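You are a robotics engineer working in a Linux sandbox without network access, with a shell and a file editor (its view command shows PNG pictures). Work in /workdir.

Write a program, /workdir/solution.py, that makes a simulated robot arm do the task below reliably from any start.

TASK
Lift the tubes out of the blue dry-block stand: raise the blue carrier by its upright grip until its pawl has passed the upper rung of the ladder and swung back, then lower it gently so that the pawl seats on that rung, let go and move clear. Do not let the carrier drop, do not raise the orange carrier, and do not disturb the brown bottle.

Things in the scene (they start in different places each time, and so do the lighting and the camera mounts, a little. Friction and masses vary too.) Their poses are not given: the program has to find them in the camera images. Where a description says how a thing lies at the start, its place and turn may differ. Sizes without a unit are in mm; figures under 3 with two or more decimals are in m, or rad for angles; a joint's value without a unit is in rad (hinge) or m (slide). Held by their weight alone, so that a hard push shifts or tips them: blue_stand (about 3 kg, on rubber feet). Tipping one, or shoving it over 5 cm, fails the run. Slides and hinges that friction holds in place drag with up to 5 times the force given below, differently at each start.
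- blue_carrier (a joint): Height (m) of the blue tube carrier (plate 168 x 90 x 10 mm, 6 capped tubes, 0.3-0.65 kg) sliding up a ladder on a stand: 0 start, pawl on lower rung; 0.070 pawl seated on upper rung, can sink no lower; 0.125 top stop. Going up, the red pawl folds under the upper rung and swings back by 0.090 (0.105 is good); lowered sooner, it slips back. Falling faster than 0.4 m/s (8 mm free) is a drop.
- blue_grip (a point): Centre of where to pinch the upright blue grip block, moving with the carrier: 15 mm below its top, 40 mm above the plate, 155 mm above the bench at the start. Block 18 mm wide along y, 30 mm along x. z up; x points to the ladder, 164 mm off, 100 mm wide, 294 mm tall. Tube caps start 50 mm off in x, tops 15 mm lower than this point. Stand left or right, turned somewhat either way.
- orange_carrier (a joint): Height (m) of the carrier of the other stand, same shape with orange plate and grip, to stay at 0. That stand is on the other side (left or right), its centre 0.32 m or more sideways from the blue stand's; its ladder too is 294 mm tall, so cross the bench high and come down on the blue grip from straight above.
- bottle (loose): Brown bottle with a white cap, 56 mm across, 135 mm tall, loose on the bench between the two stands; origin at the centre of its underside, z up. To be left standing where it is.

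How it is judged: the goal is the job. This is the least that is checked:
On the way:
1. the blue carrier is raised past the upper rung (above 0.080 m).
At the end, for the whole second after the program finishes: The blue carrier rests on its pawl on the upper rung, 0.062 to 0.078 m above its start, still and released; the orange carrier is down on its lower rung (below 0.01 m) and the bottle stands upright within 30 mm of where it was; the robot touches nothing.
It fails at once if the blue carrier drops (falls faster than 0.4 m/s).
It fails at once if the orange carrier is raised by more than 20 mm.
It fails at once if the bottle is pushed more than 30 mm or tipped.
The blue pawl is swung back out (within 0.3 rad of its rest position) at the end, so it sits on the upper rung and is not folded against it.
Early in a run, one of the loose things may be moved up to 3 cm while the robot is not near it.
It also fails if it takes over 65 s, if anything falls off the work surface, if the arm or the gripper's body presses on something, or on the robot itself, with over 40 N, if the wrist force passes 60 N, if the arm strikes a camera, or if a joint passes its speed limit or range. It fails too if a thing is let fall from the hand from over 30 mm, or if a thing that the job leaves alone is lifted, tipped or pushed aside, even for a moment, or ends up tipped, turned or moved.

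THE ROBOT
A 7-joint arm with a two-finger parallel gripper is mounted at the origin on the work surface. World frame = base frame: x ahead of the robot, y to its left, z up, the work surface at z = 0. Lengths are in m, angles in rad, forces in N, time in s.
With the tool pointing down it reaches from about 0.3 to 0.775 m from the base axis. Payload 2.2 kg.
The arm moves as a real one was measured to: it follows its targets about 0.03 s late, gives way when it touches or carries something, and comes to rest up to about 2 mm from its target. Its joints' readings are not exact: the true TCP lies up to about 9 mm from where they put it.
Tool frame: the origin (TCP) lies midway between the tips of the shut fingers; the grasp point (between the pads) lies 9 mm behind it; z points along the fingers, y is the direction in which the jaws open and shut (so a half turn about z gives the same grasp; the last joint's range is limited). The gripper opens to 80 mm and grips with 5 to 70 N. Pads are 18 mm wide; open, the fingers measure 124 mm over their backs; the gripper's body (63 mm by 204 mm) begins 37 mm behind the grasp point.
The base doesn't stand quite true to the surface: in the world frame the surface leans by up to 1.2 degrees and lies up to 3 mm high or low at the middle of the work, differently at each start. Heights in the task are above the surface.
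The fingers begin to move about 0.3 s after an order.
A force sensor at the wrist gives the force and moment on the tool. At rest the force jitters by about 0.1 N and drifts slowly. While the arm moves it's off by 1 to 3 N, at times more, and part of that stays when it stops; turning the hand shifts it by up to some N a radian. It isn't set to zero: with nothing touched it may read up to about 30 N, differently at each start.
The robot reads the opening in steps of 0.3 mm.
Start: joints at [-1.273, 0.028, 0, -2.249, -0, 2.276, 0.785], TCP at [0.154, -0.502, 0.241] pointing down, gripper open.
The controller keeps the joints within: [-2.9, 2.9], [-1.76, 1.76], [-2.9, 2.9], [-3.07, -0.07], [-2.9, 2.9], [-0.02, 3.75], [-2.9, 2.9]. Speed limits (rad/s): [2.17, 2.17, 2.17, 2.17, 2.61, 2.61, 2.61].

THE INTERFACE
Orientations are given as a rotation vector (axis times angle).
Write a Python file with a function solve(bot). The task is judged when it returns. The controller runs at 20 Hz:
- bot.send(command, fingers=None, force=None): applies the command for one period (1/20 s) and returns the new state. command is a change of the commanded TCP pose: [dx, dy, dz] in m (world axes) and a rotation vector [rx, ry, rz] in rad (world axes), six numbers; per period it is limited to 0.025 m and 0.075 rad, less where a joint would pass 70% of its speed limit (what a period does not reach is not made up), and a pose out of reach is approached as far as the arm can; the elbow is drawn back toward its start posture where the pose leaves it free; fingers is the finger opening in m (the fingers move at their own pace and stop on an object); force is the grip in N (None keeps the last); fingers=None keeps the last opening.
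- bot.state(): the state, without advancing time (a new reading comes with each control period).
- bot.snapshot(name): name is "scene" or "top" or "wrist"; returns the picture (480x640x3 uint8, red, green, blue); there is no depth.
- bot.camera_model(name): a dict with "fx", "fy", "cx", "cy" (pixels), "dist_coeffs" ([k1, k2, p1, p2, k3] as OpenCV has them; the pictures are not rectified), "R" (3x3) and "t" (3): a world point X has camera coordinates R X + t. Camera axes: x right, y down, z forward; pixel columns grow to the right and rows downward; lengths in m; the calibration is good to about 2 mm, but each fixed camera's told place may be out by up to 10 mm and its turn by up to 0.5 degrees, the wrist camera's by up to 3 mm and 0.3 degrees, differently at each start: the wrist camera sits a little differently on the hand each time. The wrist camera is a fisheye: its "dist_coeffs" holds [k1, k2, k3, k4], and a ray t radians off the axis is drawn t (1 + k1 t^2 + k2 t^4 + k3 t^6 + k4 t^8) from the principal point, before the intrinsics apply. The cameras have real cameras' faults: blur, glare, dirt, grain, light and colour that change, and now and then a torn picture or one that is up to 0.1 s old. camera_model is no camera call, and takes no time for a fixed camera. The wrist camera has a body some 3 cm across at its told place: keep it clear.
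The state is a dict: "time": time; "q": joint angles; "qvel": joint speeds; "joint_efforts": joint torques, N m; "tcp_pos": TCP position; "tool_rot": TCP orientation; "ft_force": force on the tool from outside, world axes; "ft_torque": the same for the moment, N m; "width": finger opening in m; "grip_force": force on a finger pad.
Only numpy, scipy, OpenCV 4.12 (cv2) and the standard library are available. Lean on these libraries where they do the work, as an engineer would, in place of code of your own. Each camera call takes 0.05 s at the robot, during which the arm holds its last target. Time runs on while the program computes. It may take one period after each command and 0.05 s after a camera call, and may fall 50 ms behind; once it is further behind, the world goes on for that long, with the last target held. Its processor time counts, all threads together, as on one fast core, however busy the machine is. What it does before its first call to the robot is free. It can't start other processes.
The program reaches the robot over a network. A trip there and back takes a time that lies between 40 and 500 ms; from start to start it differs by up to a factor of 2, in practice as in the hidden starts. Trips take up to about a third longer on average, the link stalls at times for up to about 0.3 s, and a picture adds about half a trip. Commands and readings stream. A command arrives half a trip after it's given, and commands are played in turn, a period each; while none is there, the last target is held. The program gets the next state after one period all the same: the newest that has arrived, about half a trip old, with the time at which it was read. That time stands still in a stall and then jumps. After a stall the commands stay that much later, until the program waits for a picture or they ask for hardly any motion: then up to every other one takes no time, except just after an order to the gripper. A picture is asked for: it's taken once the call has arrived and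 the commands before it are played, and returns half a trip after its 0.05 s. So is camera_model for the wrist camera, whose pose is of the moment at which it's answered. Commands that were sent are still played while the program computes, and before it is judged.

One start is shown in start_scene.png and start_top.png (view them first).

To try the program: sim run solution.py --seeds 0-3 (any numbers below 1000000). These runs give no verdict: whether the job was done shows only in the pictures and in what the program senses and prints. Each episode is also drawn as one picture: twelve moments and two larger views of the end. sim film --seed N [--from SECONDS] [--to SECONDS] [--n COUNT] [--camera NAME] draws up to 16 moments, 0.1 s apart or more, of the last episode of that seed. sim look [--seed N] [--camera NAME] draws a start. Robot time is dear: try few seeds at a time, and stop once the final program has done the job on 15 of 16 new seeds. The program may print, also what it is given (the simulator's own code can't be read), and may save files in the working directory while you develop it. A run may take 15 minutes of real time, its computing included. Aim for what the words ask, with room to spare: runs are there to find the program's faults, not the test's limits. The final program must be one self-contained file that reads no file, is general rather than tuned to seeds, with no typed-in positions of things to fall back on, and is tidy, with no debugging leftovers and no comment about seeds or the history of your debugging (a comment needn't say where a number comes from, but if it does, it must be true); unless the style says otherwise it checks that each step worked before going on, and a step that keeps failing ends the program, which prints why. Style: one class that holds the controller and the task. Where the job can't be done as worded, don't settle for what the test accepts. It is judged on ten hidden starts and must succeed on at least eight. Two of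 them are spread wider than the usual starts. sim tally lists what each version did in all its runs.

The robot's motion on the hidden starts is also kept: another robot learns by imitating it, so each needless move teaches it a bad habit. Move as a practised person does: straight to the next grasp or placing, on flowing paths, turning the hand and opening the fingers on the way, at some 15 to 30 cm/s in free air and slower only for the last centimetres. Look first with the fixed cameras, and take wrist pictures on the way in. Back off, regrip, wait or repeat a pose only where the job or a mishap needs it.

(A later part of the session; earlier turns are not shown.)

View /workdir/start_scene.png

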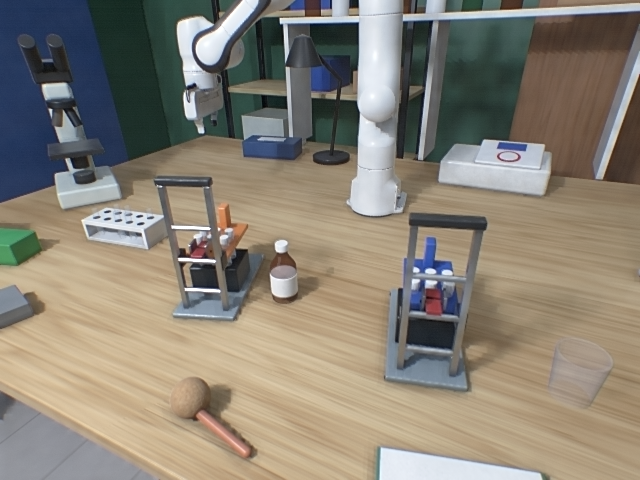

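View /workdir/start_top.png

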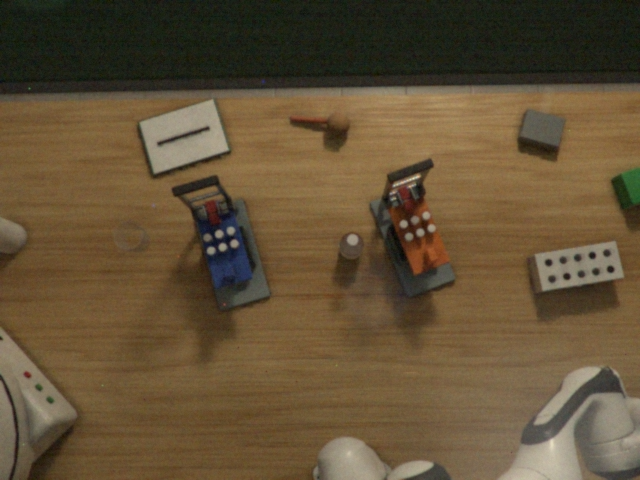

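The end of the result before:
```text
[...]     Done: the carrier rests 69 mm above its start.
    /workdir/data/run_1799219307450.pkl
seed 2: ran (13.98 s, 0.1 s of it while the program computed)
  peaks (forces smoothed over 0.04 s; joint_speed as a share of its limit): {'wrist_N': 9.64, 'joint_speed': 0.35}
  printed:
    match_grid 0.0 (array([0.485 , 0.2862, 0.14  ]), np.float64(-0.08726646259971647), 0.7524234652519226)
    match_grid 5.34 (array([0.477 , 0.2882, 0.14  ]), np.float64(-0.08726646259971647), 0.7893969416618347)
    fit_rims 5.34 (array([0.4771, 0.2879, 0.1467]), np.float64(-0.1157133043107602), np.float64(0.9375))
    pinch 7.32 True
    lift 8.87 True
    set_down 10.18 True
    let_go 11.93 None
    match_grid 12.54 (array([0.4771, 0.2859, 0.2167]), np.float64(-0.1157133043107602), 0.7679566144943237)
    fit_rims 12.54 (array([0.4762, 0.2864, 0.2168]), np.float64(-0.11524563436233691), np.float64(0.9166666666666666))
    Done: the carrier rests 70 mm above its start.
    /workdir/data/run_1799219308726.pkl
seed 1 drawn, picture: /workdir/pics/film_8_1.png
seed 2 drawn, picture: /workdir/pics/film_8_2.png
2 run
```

```bash
cd /workdir; cat > tr.py <<'E'
import pickle,sys,numpy as np
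np.set_printoptions(precision=1,suppress=True,linewidth=200,floatmode='fixed')
log,pics,ev=pickle.load(open(sys.argv[1],'rb'))
i0=[e[1] for e in ev if e[0]=='fit_rims'][0]; tare=[e[4] for e in ev if e[0]=='pinch'][0]
ip=[e[1] for e in ev if e[0]=='pinch'][0]
cmd=np.cumsum([l[0][:3] for l in log],0); 
for i in range(i0,len(log),int(sys.argv[2])):
    c,k,s=log[i]; print(i,'%.2f'%s['time'],(cmd[i]-cmd[ip-1])*1000,(s['tcp_pos']-log[ip-1][2]['tcp_pos'])*1000,s['ft_force']-tare,'%.1f %.0f'%(s['width']*1000,s['grip_force']),k.get('fingers',''),[e[0] for e in ev if e[1]==i+1])
E
python3 tr.py data/run_1799219308726.pkl 1;python3 tr.py data/run_1799219307450.pkl 2
```

View /workdir/pics/film_8_2.png

```text
82 5.39 [ 7.6 -3.9 87.2] [ 7.1 -4.7 86.9] [ 0.1 -0.1 -0.0] 50.1 0 0.05 []
83 5.44 [ 7.4 -3.9 86.9] [ 7.1 -4.7 86.9] [0.0 0.2 0.2] 50.1 0 0.05 []
84 5.48 [ 7.1 -3.7 86.2] [ 7.1 -4.7 86.9] [ 0.0  0.4 -0.0] 50.1 0 0.05 []
85 5.53 [ 6.5 -3.4 84.7] [ 7.1 -4.7 86.9] [-0.0  0.1  0.2] 50.1 0 0.05 []
86 5.58 [ 5.6 -2.9 82.5] [ 7.1 -4.7 86.9] [-0.1  0.2  0.3] 50.1 0 0.05 []
87 5.62 [ 4.5 -2.4 79.3] [ 7.1 -4.7 86.9] [ 0.1 -0.0  0.0] 50.1 0 0.05 []
88 5.67 [ 3.3 -1.8 75.2] [ 7.2 -4.7 86.9] [-0.2  0.0  0.1] 50.1 0 0.05 []
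89 5.72 [ 2.2 -1.3 70.2] [ 7.3 -4.9 87.0] [ 0.2 -0.0  0.3] 50.1 0 0.05 []
90 5.79 [ 1.3 -0.8 64.4] [ 7.3 -4.9 87.0] [ 0.3 -0.0  0.1] 50.1 0 0.05 []
91 5.84 [ 0.6 -0.4 57.8] [ 6.8 -4.8 86.7] [ 0.4 -0.1  0.8] 50.1 0 0.05 []
92 5.88 [ 0.2 -0.2 50.9] [ 6.1 -4.6 85.9] [ 0.7 -0.6  0.7] 50.1 0 0.05 []
93 5.94 [ 0.0 -0.1 43.6] [ 4.6 -4.0 83.5] [ 0.0 -0.0  0.7] 50.1 0 0.05 []
94 5.99 [-0.0 -0.1 36.4] [ 3.1 -3.3 80.0] [0.1 0.1 0.6] 50.1 0 0.05 []
95 6.03 [-0.0 -0.1 29.4] [ 1.9 -2.7 76.1] [-0.3  0.5  1.1] 50.1 0 0.05 []
96 6.08 [-0.0 -0.1 22.9] [ 0.9 -2.3 71.5] [-0.4  0.1  1.2] 50.1 0 0.05 []
97 6.10 [-0.0 -0.1 17.1] [ 0.4 -2.0 68.5] [-0.2  0.3  0.3] 50.1 0 0.05 []
98 6.15 [-0.0 -0.1 12.0] [-0.5 -1.6 61.9] [-0.1  0.8  0.2] 50.1 0 0.05 []
99 6.23 [-0.0 -0.1  7.9] [-1.2 -1.4 50.0] [ 0.2 -0.1  0.1] 50.1 0 0.05 []
100 6.28 [-0.0 -0.1  4.8] [-1.2 -1.4 43.8] [ 0.1 -0.9 -0.2] 50.1 0 0.05 []
101 6.33 [-0.0 -0.1  2.5] [-1.2 -1.4 36.3] [ 0.1  0.2 -0.2] 50.1 0 0.05 []
102 6.38 [-0.0 -0.1  1.1] [-1.0 -1.5 29.0] [ 0.0  0.5 -0.4] 50.1 0 0.0 []
103 6.44 [-0.0 -0.1  0.3] [-0.8 -1.5 20.1] [ 0.3  0.2 -0.2] 50.1 0 0.0 []
104 6.49 [-0.0 -0.1  0.0] [-0.7 -1.5 14.4] [ 0.3 -0.2 -0.3] 50.1 0 0.0 []
105 6.53 [-0.0 -0.1  0.0] [-0.6 -1.4 10.3] [ 1.2 -0.3 -0.5] 50.1 0 0.0 []
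106 6.58 [-0.0 -0.1  0.0] [-0.6 -1.3  6.5] [ 0.5 -0.2 -1.0] 50.1 0  []
107 6.64 [-0.0 -0.1  0.0] [-0.5 -1.2  3.3] [-0.1  0.1 -0.6] 50.1 0  []
108 6.69 [-0.0 -0.1  0.0] [-0.4 -1.2  1.6] [ 0.2 -0.0 -0.8] 50.1 0  []
109 6.74 [-0.0 -0.1  0.0] [-0.4 -1.2  0.7] [ 0.5  0.1 -0.5] 50.1 0  []
110 6.79 [-0.0 -0.1  0.0] [-0.3 -1.2  0.5] [ 0.5  0.1 -0.4] 50.1 0  []
111 6.84 [-0.0 -0.1  0.0] [-0.3 -1.2  0.4] [ 0.5  0.2 -0.2] 50.1 0  []
112 6.89 [-0.0 -0.1  0.0] [-0.2 -1.2  0.3] [0.7 0.0 0.1] 50.1 0  []
113 6.94 [-0.0 -0.1  0.0] [-0.2 -1.3  0.2] [ 0.4  0.3 -0.0] 50.1 0  []
114 6.99 [-0.0 -0.1  0.0] [-0.2 -1.3  0.1] [0.3 0.0 0.2] 47.8 0  []
115 7.04 [-0.0 -0.1  0.0] [-0.1 -1.4  0.1] [ 0.4 -0.2 -0.0] 43.9 0  []
116 7.09 [-0.0 -0.1  0.0] [-0.0 -1.5 -0.0] [ 0.3 -0.0 -0.2] 39.1 0  []
117 7.14 [-0.0 -0.1  0.0] [-0.0 -1.5 -0.1] [0.6 0.1 0.1] 34.2 0  []
118 7.16 [-0.0 -0.1  0.0] [-0.0 -1.5 -0.1] [0.0 0.0 0.0] 32.6 0  []
119 7.21 [-0.0 -0.1  0.0] [-0.0 -1.4 -0.2] [0.2 0.0 0.1] 27.8 0  []
120 7.29 [-0.0 -0.1  0.0] [-0.1 -1.1 -0.2] [ 1.2  7.7 -2.3] 19.4 5  []
121 7.32 [0.0 0.0 0.0] [0.0 0.0 0.0] [ 3.5 -2.1 -3.3] 17.8 40  ['pinch']
122 7.37 [ 0.0 -0.0  0.0] [ 0.0 -0.2 -0.2] [-0.9  2.2  0.6] 17.8 40  []
123 7.44 [ 0.0 -0.0  0.3] [ 0.0 -0.1 -0.2] [0.2 1.5 0.4] 17.8 40  []
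124 7.49 [ 0.0 -0.0  0.8] [ 0.0 -0.1 -0.2] [0.1 1.7 0.4] 17.8 40  []
125 7.54 [ 0.0 -0.0  2.0] [ 0.0 -0.1 -0.2] [ 0.2  1.7 -0.0] 17.8 40  []
126 7.59 [ 0.0 -0.0  3.7] [-0.0 -0.1 -0.2] [0.1 1.9 0.3] 17.8 40  []
127 7.64 [ 0.0 -0.0  6.3] [-0.0 -0.1 -0.2] [0.5 1.8 0.1] 17.8 40  []
128 7.67 [ 0.0 -0.0  9.6] [-0.0 -0.1 -0.2] [0.4 1.6 0.2] 17.8 40  []
129 7.70 [ 0.0 -0.0 13.8] [-0.0 -0.1 -0.2] [ 0.4  2.1 -0.0] 17.8 40  []
130 7.75 [ 0.0 -0.0 18.9] [-0.0 -0.1 -0.1] [ 0.3  1.9 -0.5] 17.8 40  []
131 7.83 [ 0.0 -0.0 24.7] [-0.0 -0.1 -0.1] [ 1.0  2.4 -2.6] 17.8 40  []
132 7.88 [ 0.0 -0.0 31.1] [ 0.0 -0.1 -0.0] [ 1.4  2.4 -4.8] 17.8 40  []
133 7.94 [ 0.0  0.0 38.1] [ 0.1 -0.1  0.3] [ 2.0  2.6 -8.4] 17.8 40  []
134 7.98 [ 0.1  0.0 45.5] [ 0.1 -0.1  1.1] [ 1.9  2.8 -8.9] 17.8 40  []
135 8.00 [ 0.1  0.1 53.0] [ 0.1 -0.1  1.6] [ 2.1  2.6 -8.9] 17.8 40  []
136 8.05 [ 0.1  0.1 60.5] [ 0.1 -0.1  4.4] [ 1.7  2.8 -9.1] 17.8 40  []
137 8.14 [ 0.1  0.1 67.9] [ 0.0 -0.3 13.6] [ 1.0  2.0 -8.8] 17.8 40  []
138 8.19 [ 0.1  0.1 74.9] [-0.0 -0.5 20.3] [ 1.7  1.5 -8.7] 17.8 40  []
139 8.24 [ 0.1  0.1 81.3] [-0.1 -0.6 27.4] [ 0.9  1.8 -8.7] 17.8 40  []
140 8.28 [ 0.1  0.1 87.1] [-0.1 -0.8 33.4] [ 0.8  1.2 -8.4] 17.8 40  []
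141 8.29 [ 0.1  0.1 92.2] [-0.1 -0.8 34.7] [ 0.7  1.6 -8.6] 17.8 40  []
142 8.34 [ 0.1  0.1 96.4] [-0.2 -0.9 42.0] [ 0.6  1.1 -8.2] 17.8 40  []
143 8.44 [ 0.1  0.1 99.7] [-0.3 -1.2 56.8] [ 1.3 -0.2 -9.0] 17.8 40  []
144 8.49 [  0.1   0.1 102.3] [-0.4 -1.4 64.0] [ 0.8 -0.7 -9.0] 17.8 40  []
145 8.54 [  0.1   0.1 104.0] [-0.4 -1.5 71.1] [ 0.6 -0.0 -8.6] 17.8 40  []
146 8.59 [  0.1   0.1 105.2] [-0.5 -1.7 77.7] [ 0.6 -0.6 -8.8] 17.8 40  []
147 8.64 [  0.1   0.1 105.7] [-0.5 -1.8 83.8] [ 0.6 -1.4 -7.7] 17.8 40  []
148 8.69 [  0.1   0.1 106.0] [-0.6 -1.9 89.0] [-0.1 -1.1 -7.6] 17.8 40  []
149 8.74 [  0.1   0.1 106.0] [-0.6 -2.0 93.2] [ 0.4 -0.9 -7.7] 17.8 40  []
150 8.74 [  0.1   0.1 106.0] [-0.6 -2.0 93.2] [ 0.4 -0.9 -7.7] 17.8 40  []
151 8.78 [  0.1   0.1 106.0] [-0.6 -2.1 95.8] [-0.1 -1.1 -7.8] 17.8 40  []
152 8.87 [  0.1   0.1 106.0] [-0.7 -2.2 99.3] [-0.3 -1.0 -6.9] 17.8 40  ['lift']
153 8.93 [  0.1   0.1 106.0] [ -0.7  -2.2 100.5] [-0.4 -1.2 -7.7] 17.8 40  []
154 8.98 [  0.1   0.1 105.8] [ -0.7  -2.2 101.1] [-0.3 -1.2 -7.6] 17.8 40  []
155 9.03 [  0.1   0.1 105.2] [ -0.7  -2.2 101.1] [-0.6 -1.0 -7.8] 17.8 40  []
156 9.09 [  0.1   0.1 104.2] [ -0.7  -2.2 101.2] [-0.3 -1.4 -7.8] 17.8 40  []
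157 9.12 [  0.1   0.1 102.6] [ -0.7  -2.2 101.2] [ 0.0 -1.3 -8.0] 17.8 40  []
158 9.18 [  0.1   0.1 100.5] [ -0.7  -2.2 101.2] [-0.2 -1.1 -8.0] 17.8 40  []
159 9.22 [ 0.1  0.1 97.8] [ -0.7  -2.2 101.2] [-0.2 -1.2 -8.0] 17.8 40  []
160 9.27 [ 0.1  0.1 94.6] [ -0.7  -2.2 101.2] [-0.2 -1.3 -7.8] 17.8 40  []
161 9.34 [ 0.1  0.1 91.2] [ -0.7  -2.2 101.2] [-0.1 -1.3 -7.9] 17.8 40  []
162 9.39 [ 0.1  0.1 87.6] [ -0.7  -2.2 101.2] [ 0.2 -1.3 -7.1] 17.8 40  []
163 9.43 [ 0.1  0.1 84.0] [ -0.7  -2.2 101.2] [-0.2 -1.4 -5.8] 17.8 40  []
164 9.47 [ 0.1  0.1 80.6] [ -0.8  -2.2 101.1] [-0.5 -1.7 -2.7] 17.8 40  []
165 9.54 [ 0.1  0.1 77.5] [ -0.8  -2.2 100.7] [-0.5 -1.9 -1.3] 17.8 40  []
166 9.59 [ 0.1  0.1 75.0] [-0.8 -2.2 99.1] [-0.3 -1.8 -0.5] 17.8 40  []
167 9.62 [ 0.1  0.1 73.0] [-0.8 -2.2 97.8] [-0.2 -1.5 -0.6] 17.8 40  []
168 9.62 [ 0.1  0.1 71.5] [-0.8 -2.2 97.8] [-0.2 -1.5 -0.6] 17.8 40  []
169 9.68 [ 0.1  0.1 70.6] [-0.8 -2.1 92.7] [ 0.6 -1.6 -1.1] 17.8 40  []
170 9.78 [ 0.1  0.1 70.2] [-0.7 -1.8 83.5] [-0.5 -1.4 -2.1] 17.8 40  []
171 9.84 [ 0.1  0.1 70.0] [-0.6 -1.7 79.1] [-0.3 -1.3 -3.3] 17.8 40  []
172 9.88 [ 0.1  0.1 70.0] [-0.6 -1.7 77.4] [-0.5 -1.1 -3.5] 17.8 40  []
173 9.91 [ 0.1  0.1 69.8] [-0.6 -1.7 76.9] [-0.5 -1.6 -2.7] 17.8 40  []
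174 9.96 [ 0.1  0.1 69.5] [-0.6 -1.7 76.3] [-0.3 -1.2 -1.8] 17.8 40  []
175 10.02 [ 0.1  0.1 69.2] [-0.6 -1.7 75.1] [-0.0 -0.6 -1.1] 17.8 40  []
176 10.09 [ 0.1  0.1 69.0] [-0.6 -1.6 72.2] [ 0.6 -0.8 -1.6] 17.8 40  []
177 10.14 [ 0.1  0.1 68.8] [-0.6 -1.5 70.2] [-1.2 -1.0  1.0] 17.8 40  []
178 10.18 [ 0.1  0.1 68.5] [-0.5 -1.4 70.0] [-2.8 -3.6  2.1] 17.8 40  ['set_down']
179 10.22 [ 0.1  0.1 68.5] [-0.6 -1.5 70.1] [-1.8 -1.9  1.2] 17.8 40 0.05 []
180 10.27 [ 0.1  0.1 68.5] [-0.6 -1.5 70.1] [-1.3 -1.9  0.8] 17.8 40  []
181 10.32 [ 0.1  0.1 68.5] [-0.6 -1.5 70.1] [-1.5 -1.6  0.8] 17.8 40  []
182 10.39 [ 0.1  0.1 68.5] [-0.6 -1.5 70.1] [-1.4 -1.5  1.1] 17.8 40  []
183 10.44 [ 0.1  0.1 68.5] [-0.6 -1.5 70.1] [-1.2 -1.7  1.3] 17.8 40  []
184 10.49 [ 0.1  0.1 68.5] [-0.6 -1.5 70.1] [-1.5 -1.9  1.3] 17.8 40  []
185 10.54 [ 0.1  0.1 68.5] [-0.6 -1.5 70.1] [-1.3 -1.7  1.7] 17.8 40  []
186 10.59 [ 0.1  0.1 68.5] [-0.6 -1.5 70.1] [-1.3 -1.7  2.2] 17.8 40  []
187 10.64 [ 0.1  0.1 68.5] [-0.6 -1.5 70.1] [-1.3 -1.6  2.1] 17.8 40  []
188 10.68 [ 0.1  0.1 68.5] [-0.6 -1.5 70.1] [-1.5 -1.6  1.7] 17.8 40  []
189 10.73 [ 0.1  0.1 68.5] [-0.6 -1.5 70.1] [-1.4 -1.4  1.9] 17.8 40  []
190 10.78 [ 0.1  0.1 68.5] [-0.6 -1.5 70.1] [-1.3 -1.4  1.9] 17.8 40  []
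191 10.83 [ 0.1  0.1 68.5] [-0.6 -1.5 70.1] [-1.3 -1.5  1.8] 17.8 40  []
192 10.89 [ 0.1  0.1 68.5] [-0.6 -1.5 70.1] [ 0.4 -0.3  0.2] 18.4 0  []
193 10.94 [ 0.1  0.1 68.5] [-0.6 -1.3 69.8] [ 0.2 -0.2 -0.1] 22.0 0  []
194 10.98 [ 0.1  0.1 68.5] [-0.6 -1.0 69.5] [ 0.4  0.0 -0.2] 25.5 0  []
195 11.04 [ 0.1  0.1 68.6] [-0.6 -0.9 69.1] [ 0.3  0.1 -0.1] 31.0 0  []
196 11.09 [ 0.1  0.1 69.1] [-0.6 -0.9 69.0] [ 0.2 -0.1 -0.2] 35.9 0  []
197 11.14 [ 0.1  0.1 70.5] [-0.5 -1.0 69.0] [ 0.4 -0.2 -0.3] 41.0 0  []
198 11.18 [ 0.1  0.1 73.1] [-0.4 -1.1 69.0] [ 0.5 -0.2  0.0] 45.2 0  []
199 11.23 [ 0.1  0.1 77.2] [-0.4 -1.0 69.0] [ 0.1  0.0 -0.1] 48.5 0  []
200 11.29 [ 0.1  0.1 82.7] [-0.4 -1.0 69.0] [ 0.3 -0.0  0.1] 49.4 0  []
201 11.32 [ 0.1  0.1 89.6] [-0.5 -1.0 69.0] [ 0.1 -0.2  0.1] 49.7 0  []
202 11.38 [ 0.1  0.1 97.8] [-0.5 -1.0 69.0] [ 0.2 -0.1 -0.0] 50.1 0  []
203 11.43 [  0.1   0.1 106.8] [-0.5 -1.0 69.0] [0.2 0.2 0.1] 50.1 0  []
204 11.47 [  0.1   0.1 116.3] [-0.5 -1.0 69.0] [ 0.0 -0.5  0.1] 50.1 0  []
205 11.52 [  0.1   0.1 125.7] [-0.4 -0.9 69.1] [ 0.4 -0.2 -0.5] 50.1 0  []
206 11.58 [  0.1   0.1 134.7] [ 0.2 -0.6 70.5] [ 0.6 -0.1 -1.8] 50.1 0  []
207 11.64 [  0.1   0.1 142.9] [ 0.6 -0.3 74.0] [ 0.2  0.3 -1.8] 50.1 0  []
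208 11.69 [  0.1   0.1 149.8] [ 0.7 -0.3 79.1] [ 0.2 -0.1 -1.7] 50.1 0  []
209 11.73 [  0.1   0.1 155.3] [ 0.7 -0.3 85.0] [ 0.4  0.6 -1.3] 50.1 0  []
210 11.79 [  0.1   0.1 159.4] [ 0.8 -0.4 95.3] [ 0.2  0.2 -0.2] 50.1 0  []
211 11.84 [  0.1   0.1 162.0] [  0.7  -0.5 105.2] [ 0.6 -0.4 -0.5] 50.1 0  []
212 11.89 [  0.1   0.1 163.4] [  0.6  -0.6 115.5] [ 0.2 -0.3 -0.1] 50.1 0  []
213 11.93 [  0.1   0.1 163.9] [  0.5  -0.8 123.8] [0.5 0.3 0.7] 50.1 0  []
214 11.93 [  0.1   0.1 164.0] [  0.5  -0.8 123.8] [0.5 0.3 0.7] 50.1 0  ['let_go', 'match_grid', 'fit_rims']
50 3.41 [-10.5  16.5  90.1] [-10.8  17.5  89.6] [ 0.1 -0.1 -0.3] 50.1 0 0.05 []
52 3.51 [-9.8 15.4 89.0] [-10.8  17.4  89.6] [-0.2  0.1 -0.6] 50.1 0 0.05 []
54 3.61 [-7.7 12.1 85.2] [-10.9  17.3  89.6] [-0.1  0.2 -0.5] 50.1 0 0.05 []
56 3.72 [-4.6  7.3 77.7] [-11.1  17.1  89.5] [-0.1  0.0 -0.6] 50.1 0 0.05 []
58 3.82 [-1.8  2.9 66.4] [-10.5  15.9  88.4] [ 0.1  0.7 -0.3] 50.1 0 0.05 []
60 3.91 [-0.3  0.5 52.5] [-8.0 12.4 83.6] [-0.8  0.4  0.6] 50.1 0 0.05 []
62 4.02 [-0.0  0.0 37.6] [-4.4  6.2 71.7] [-0.2 -0.1 -0.3] 50.1 0 0.05 []
64 4.12 [ 0.0  0.0 23.6] [-2.0  2.1 57.4] [ 0.5 -0.8  0.2] 50.1 0 0.05 []
66 4.21 [ 0.0  0.0 12.4] [-0.6  1.0 43.9] [ 0.5 -0.7 -0.6] 50.1 0 0.05 []
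68 4.31 [0.0 0.0 4.9] [-0.4  1.4 29.5] [ 0.8 -0.2 -0.9] 50.1 0 0.05 []
70 4.41 [0.0 0.0 1.1] [-0.7  1.5 16.4] [-0.4  0.1 -0.1] 50.1 0 0.0 []
72 4.50 [0.0 0.0 0.0] [-0.7  1.2  7.4] [ 0.2  0.1 -0.5] 50.1 0 0.0 []
74 4.61 [0.0 0.0 0.0] [-0.4  1.0  1.6] [ 0.1 -0.1 -0.8] 50.1 0  []
76 4.72 [0.0 0.0 0.0] [-0.4  1.0  0.2] [-0.3  0.2 -0.6] 50.1 0  []
78 4.82 [0.0 0.0 0.0] [-0.4  0.8  0.1] [ 0.1  0.3 -0.4] 50.1 0  []
80 4.92 [0.0 0.0 0.0] [-0.5  0.7  0.0] [ 0.1 -0.0 -0.6] 48.5 0  []
82 5.00 [0.0 0.0 0.0] [-0.6  0.6 -0.0] [-0.2 -0.3 -0.2] 41.7 0  []
84 5.12 [0.0 0.0 0.0] [-0.5  0.7 -0.1] [ 0.1 -0.0 -0.1] 30.0 0  []
86 5.22 [0.0 0.0 0.0] [-0.5  0.7 -0.1] [-0.0  0.1 -0.1] 20.0 0  []
88 5.32 [0.0 0.0 0.0] [-0.1  0.1 -0.2] [ 1.4 -1.4 -0.2] 17.8 40  []
90 5.41 [ 0.0 -0.0  0.8] [-0.1  0.1 -0.2] [ 0.8 -1.3  0.1] 17.8 40  []
92 5.52 [ 0.0 -0.0  3.7] [-0.1  0.1 -0.2] [ 1.1 -1.3  0.2] 17.8 40  []
94 5.61 [ 0.0 -0.0  9.6] [-0.1  0.1 -0.1] [ 1.1 -1.3 -1.0] 17.8 40  []
96 5.71 [ 0.0 -0.0 18.9] [0.0 0.1 0.1] [ 1.4 -1.5 -5.1] 17.8 40  []
98 5.82 [ 0.0 -0.0 31.1] [0.1 0.1 1.8] [ 1.5 -1.5 -7.8] 17.8 40  []
100 5.92 [ 0.0 -0.0 45.5] [0.2 0.1 9.3] [ 1.2 -1.2 -8.0] 17.8 40  []
102 6.01 [ 0.0 -0.0 60.5] [ 0.2  0.1 21.0] [ 1.8 -1.4 -7.1] 17.8 40  []
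104 6.10 [ 0.0 -0.0 74.9] [ 0.3  0.2 34.3] [ 1.9 -1.2 -6.8] 17.8 40  []
106 6.19 [ 0.0 -0.0 87.1] [ 0.3  0.2 47.8] [ 2.3 -0.8 -7.1] 17.8 40  []
108 6.32 [ 0.1 -0.0 96.4] [ 0.5  0.3 66.2] [ 2.1 -1.3 -7.4] 17.8 40  []
110 6.42 [  0.1  -0.1 102.3] [ 0.5  0.4 80.0] [ 2.7 -1.0 -6.1] 17.8 40  []
112 6.51 [  0.1  -0.1 105.2] [ 0.5  0.4 90.2] [ 3.1 -1.6 -5.7] 17.8 40  []
114 6.62 [  0.2  -0.1 106.0] [ 0.6  0.4 97.9] [ 2.6 -1.1 -5.9] 17.8 40  []
116 6.71 [  0.2  -0.1 106.0] [  0.6   0.4 101.0] [ 2.0 -1.2 -5.4] 17.8 40  []
118 6.80 [  0.2  -0.1 105.2] [  0.6   0.4 102.2] [ 2.3 -0.9 -6.3] 17.8 40  []
120 6.90 [  0.2  -0.1 102.6] [  0.6   0.4 102.3] [ 2.3 -0.9 -5.7] 17.8 40  []
122 7.01 [ 0.2 -0.1 97.8] [  0.6   0.4 102.3] [ 2.3 -1.0 -5.3] 17.8 40  []
124 7.11 [ 0.3 -0.1 91.2] [  0.6   0.4 102.2] [ 2.1 -0.4 -3.1] 17.8 40  []
126 7.22 [ 0.3 -0.1 84.0] [  0.5   0.5 100.7] [ 2.7 -0.8 -2.0] 17.8 40  []
128 7.30 [ 0.3 -0.2 77.5] [ 0.5  0.5 95.8] [ 2.2 -1.7 -2.6] 17.8 40  []
130 7.38 [ 0.3 -0.2 73.0] [ 0.5  0.4 88.6] [ 1.8 -1.4 -2.7] 17.8 40  []
132 7.51 [ 0.3 -0.2 70.6] [ 0.5  0.4 78.6] [ 1.5 -1.4 -2.9] 17.8 40  []
134 7.61 [ 0.3 -0.2 70.0] [ 0.4  0.3 73.3] [ 1.7 -0.9 -3.6] 17.8 40  []
136 7.72 [ 0.4 -0.2 69.8] [ 0.4  0.3 70.0] [ 0.3 -0.5  2.1] 17.8 40  ['set_down']
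138 7.82 [ 0.4 -0.2 69.8] [ 0.5  0.3 70.0] [0.2 0.3 0.7] 17.8 40  []
140 7.89 [ 0.4 -0.2 69.8] [ 0.5  0.3 70.0] [0.1 0.2 0.7] 17.8 40  []
142 8.01 [ 0.4 -0.2 69.8] [ 0.5  0.3 70.0] [-0.1  0.4  1.0] 17.8 40  []
144 8.12 [ 0.4 -0.2 69.8] [ 0.5  0.3 70.0] [-0.2  0.2  1.4] 17.8 40  []
146 8.20 [ 0.4 -0.2 69.8] [ 0.5  0.3 70.0] [0.1 0.5 1.2] 17.8 40  []
148 8.32 [ 0.4 -0.2 69.8] [ 0.3  0.3 69.8] [-0.1 -0.3 -0.4] 23.3 0  []
150 8.42 [ 0.4 -0.2 70.4] [ 0.1  0.3 69.7] [ 0.1 -0.3 -0.1] 32.6 0  []
152 8.51 [ 0.4 -0.2 74.3] [ 0.1  0.3 69.7] [ 0.0 -0.4 -0.0] 41.7 0  []
154 8.62 [ 0.4 -0.2 83.8] [ 0.2  0.3 69.7] [-0.1 -0.2 -0.2] 49.1 0  []
156 8.72 [ 0.4 -0.2 98.6] [ 0.3  0.2 70.6] [-0.2 -0.1 -1.4] 49.7 0  []
158 8.78 [  0.4  -0.2 116.9] [ 0.5 -0.0 73.8] [ 0.2  0.1 -2.0] 50.1 0  []
160 8.91 [  0.4  -0.2 135.1] [ 0.6 -0.1 88.8] [-0.7 -0.5 -2.4] 50.1 0  []
162 9.00 [  0.4  -0.2 150.0] [  0.6  -0.0 106.0] [ 0.0 -0.5 -1.2] 50.1 0  []
164 9.11 [  0.4  -0.2 159.4] [  0.2   0.2 127.6] [-0.2 -0.6 -0.3] 50.1 0  []
166 9.22 [  0.4  -0.2 163.4] [  0.0   0.4 146.2] [0.2 0.0 0.5] 50.1 0  []
168 9.29 [  0.4  -0.2 164.0] [  0.0   0.4 155.5] [0.1 0.9 0.4] 50.1 0  ['let_go', 'match_grid', 'fit_rims']
```

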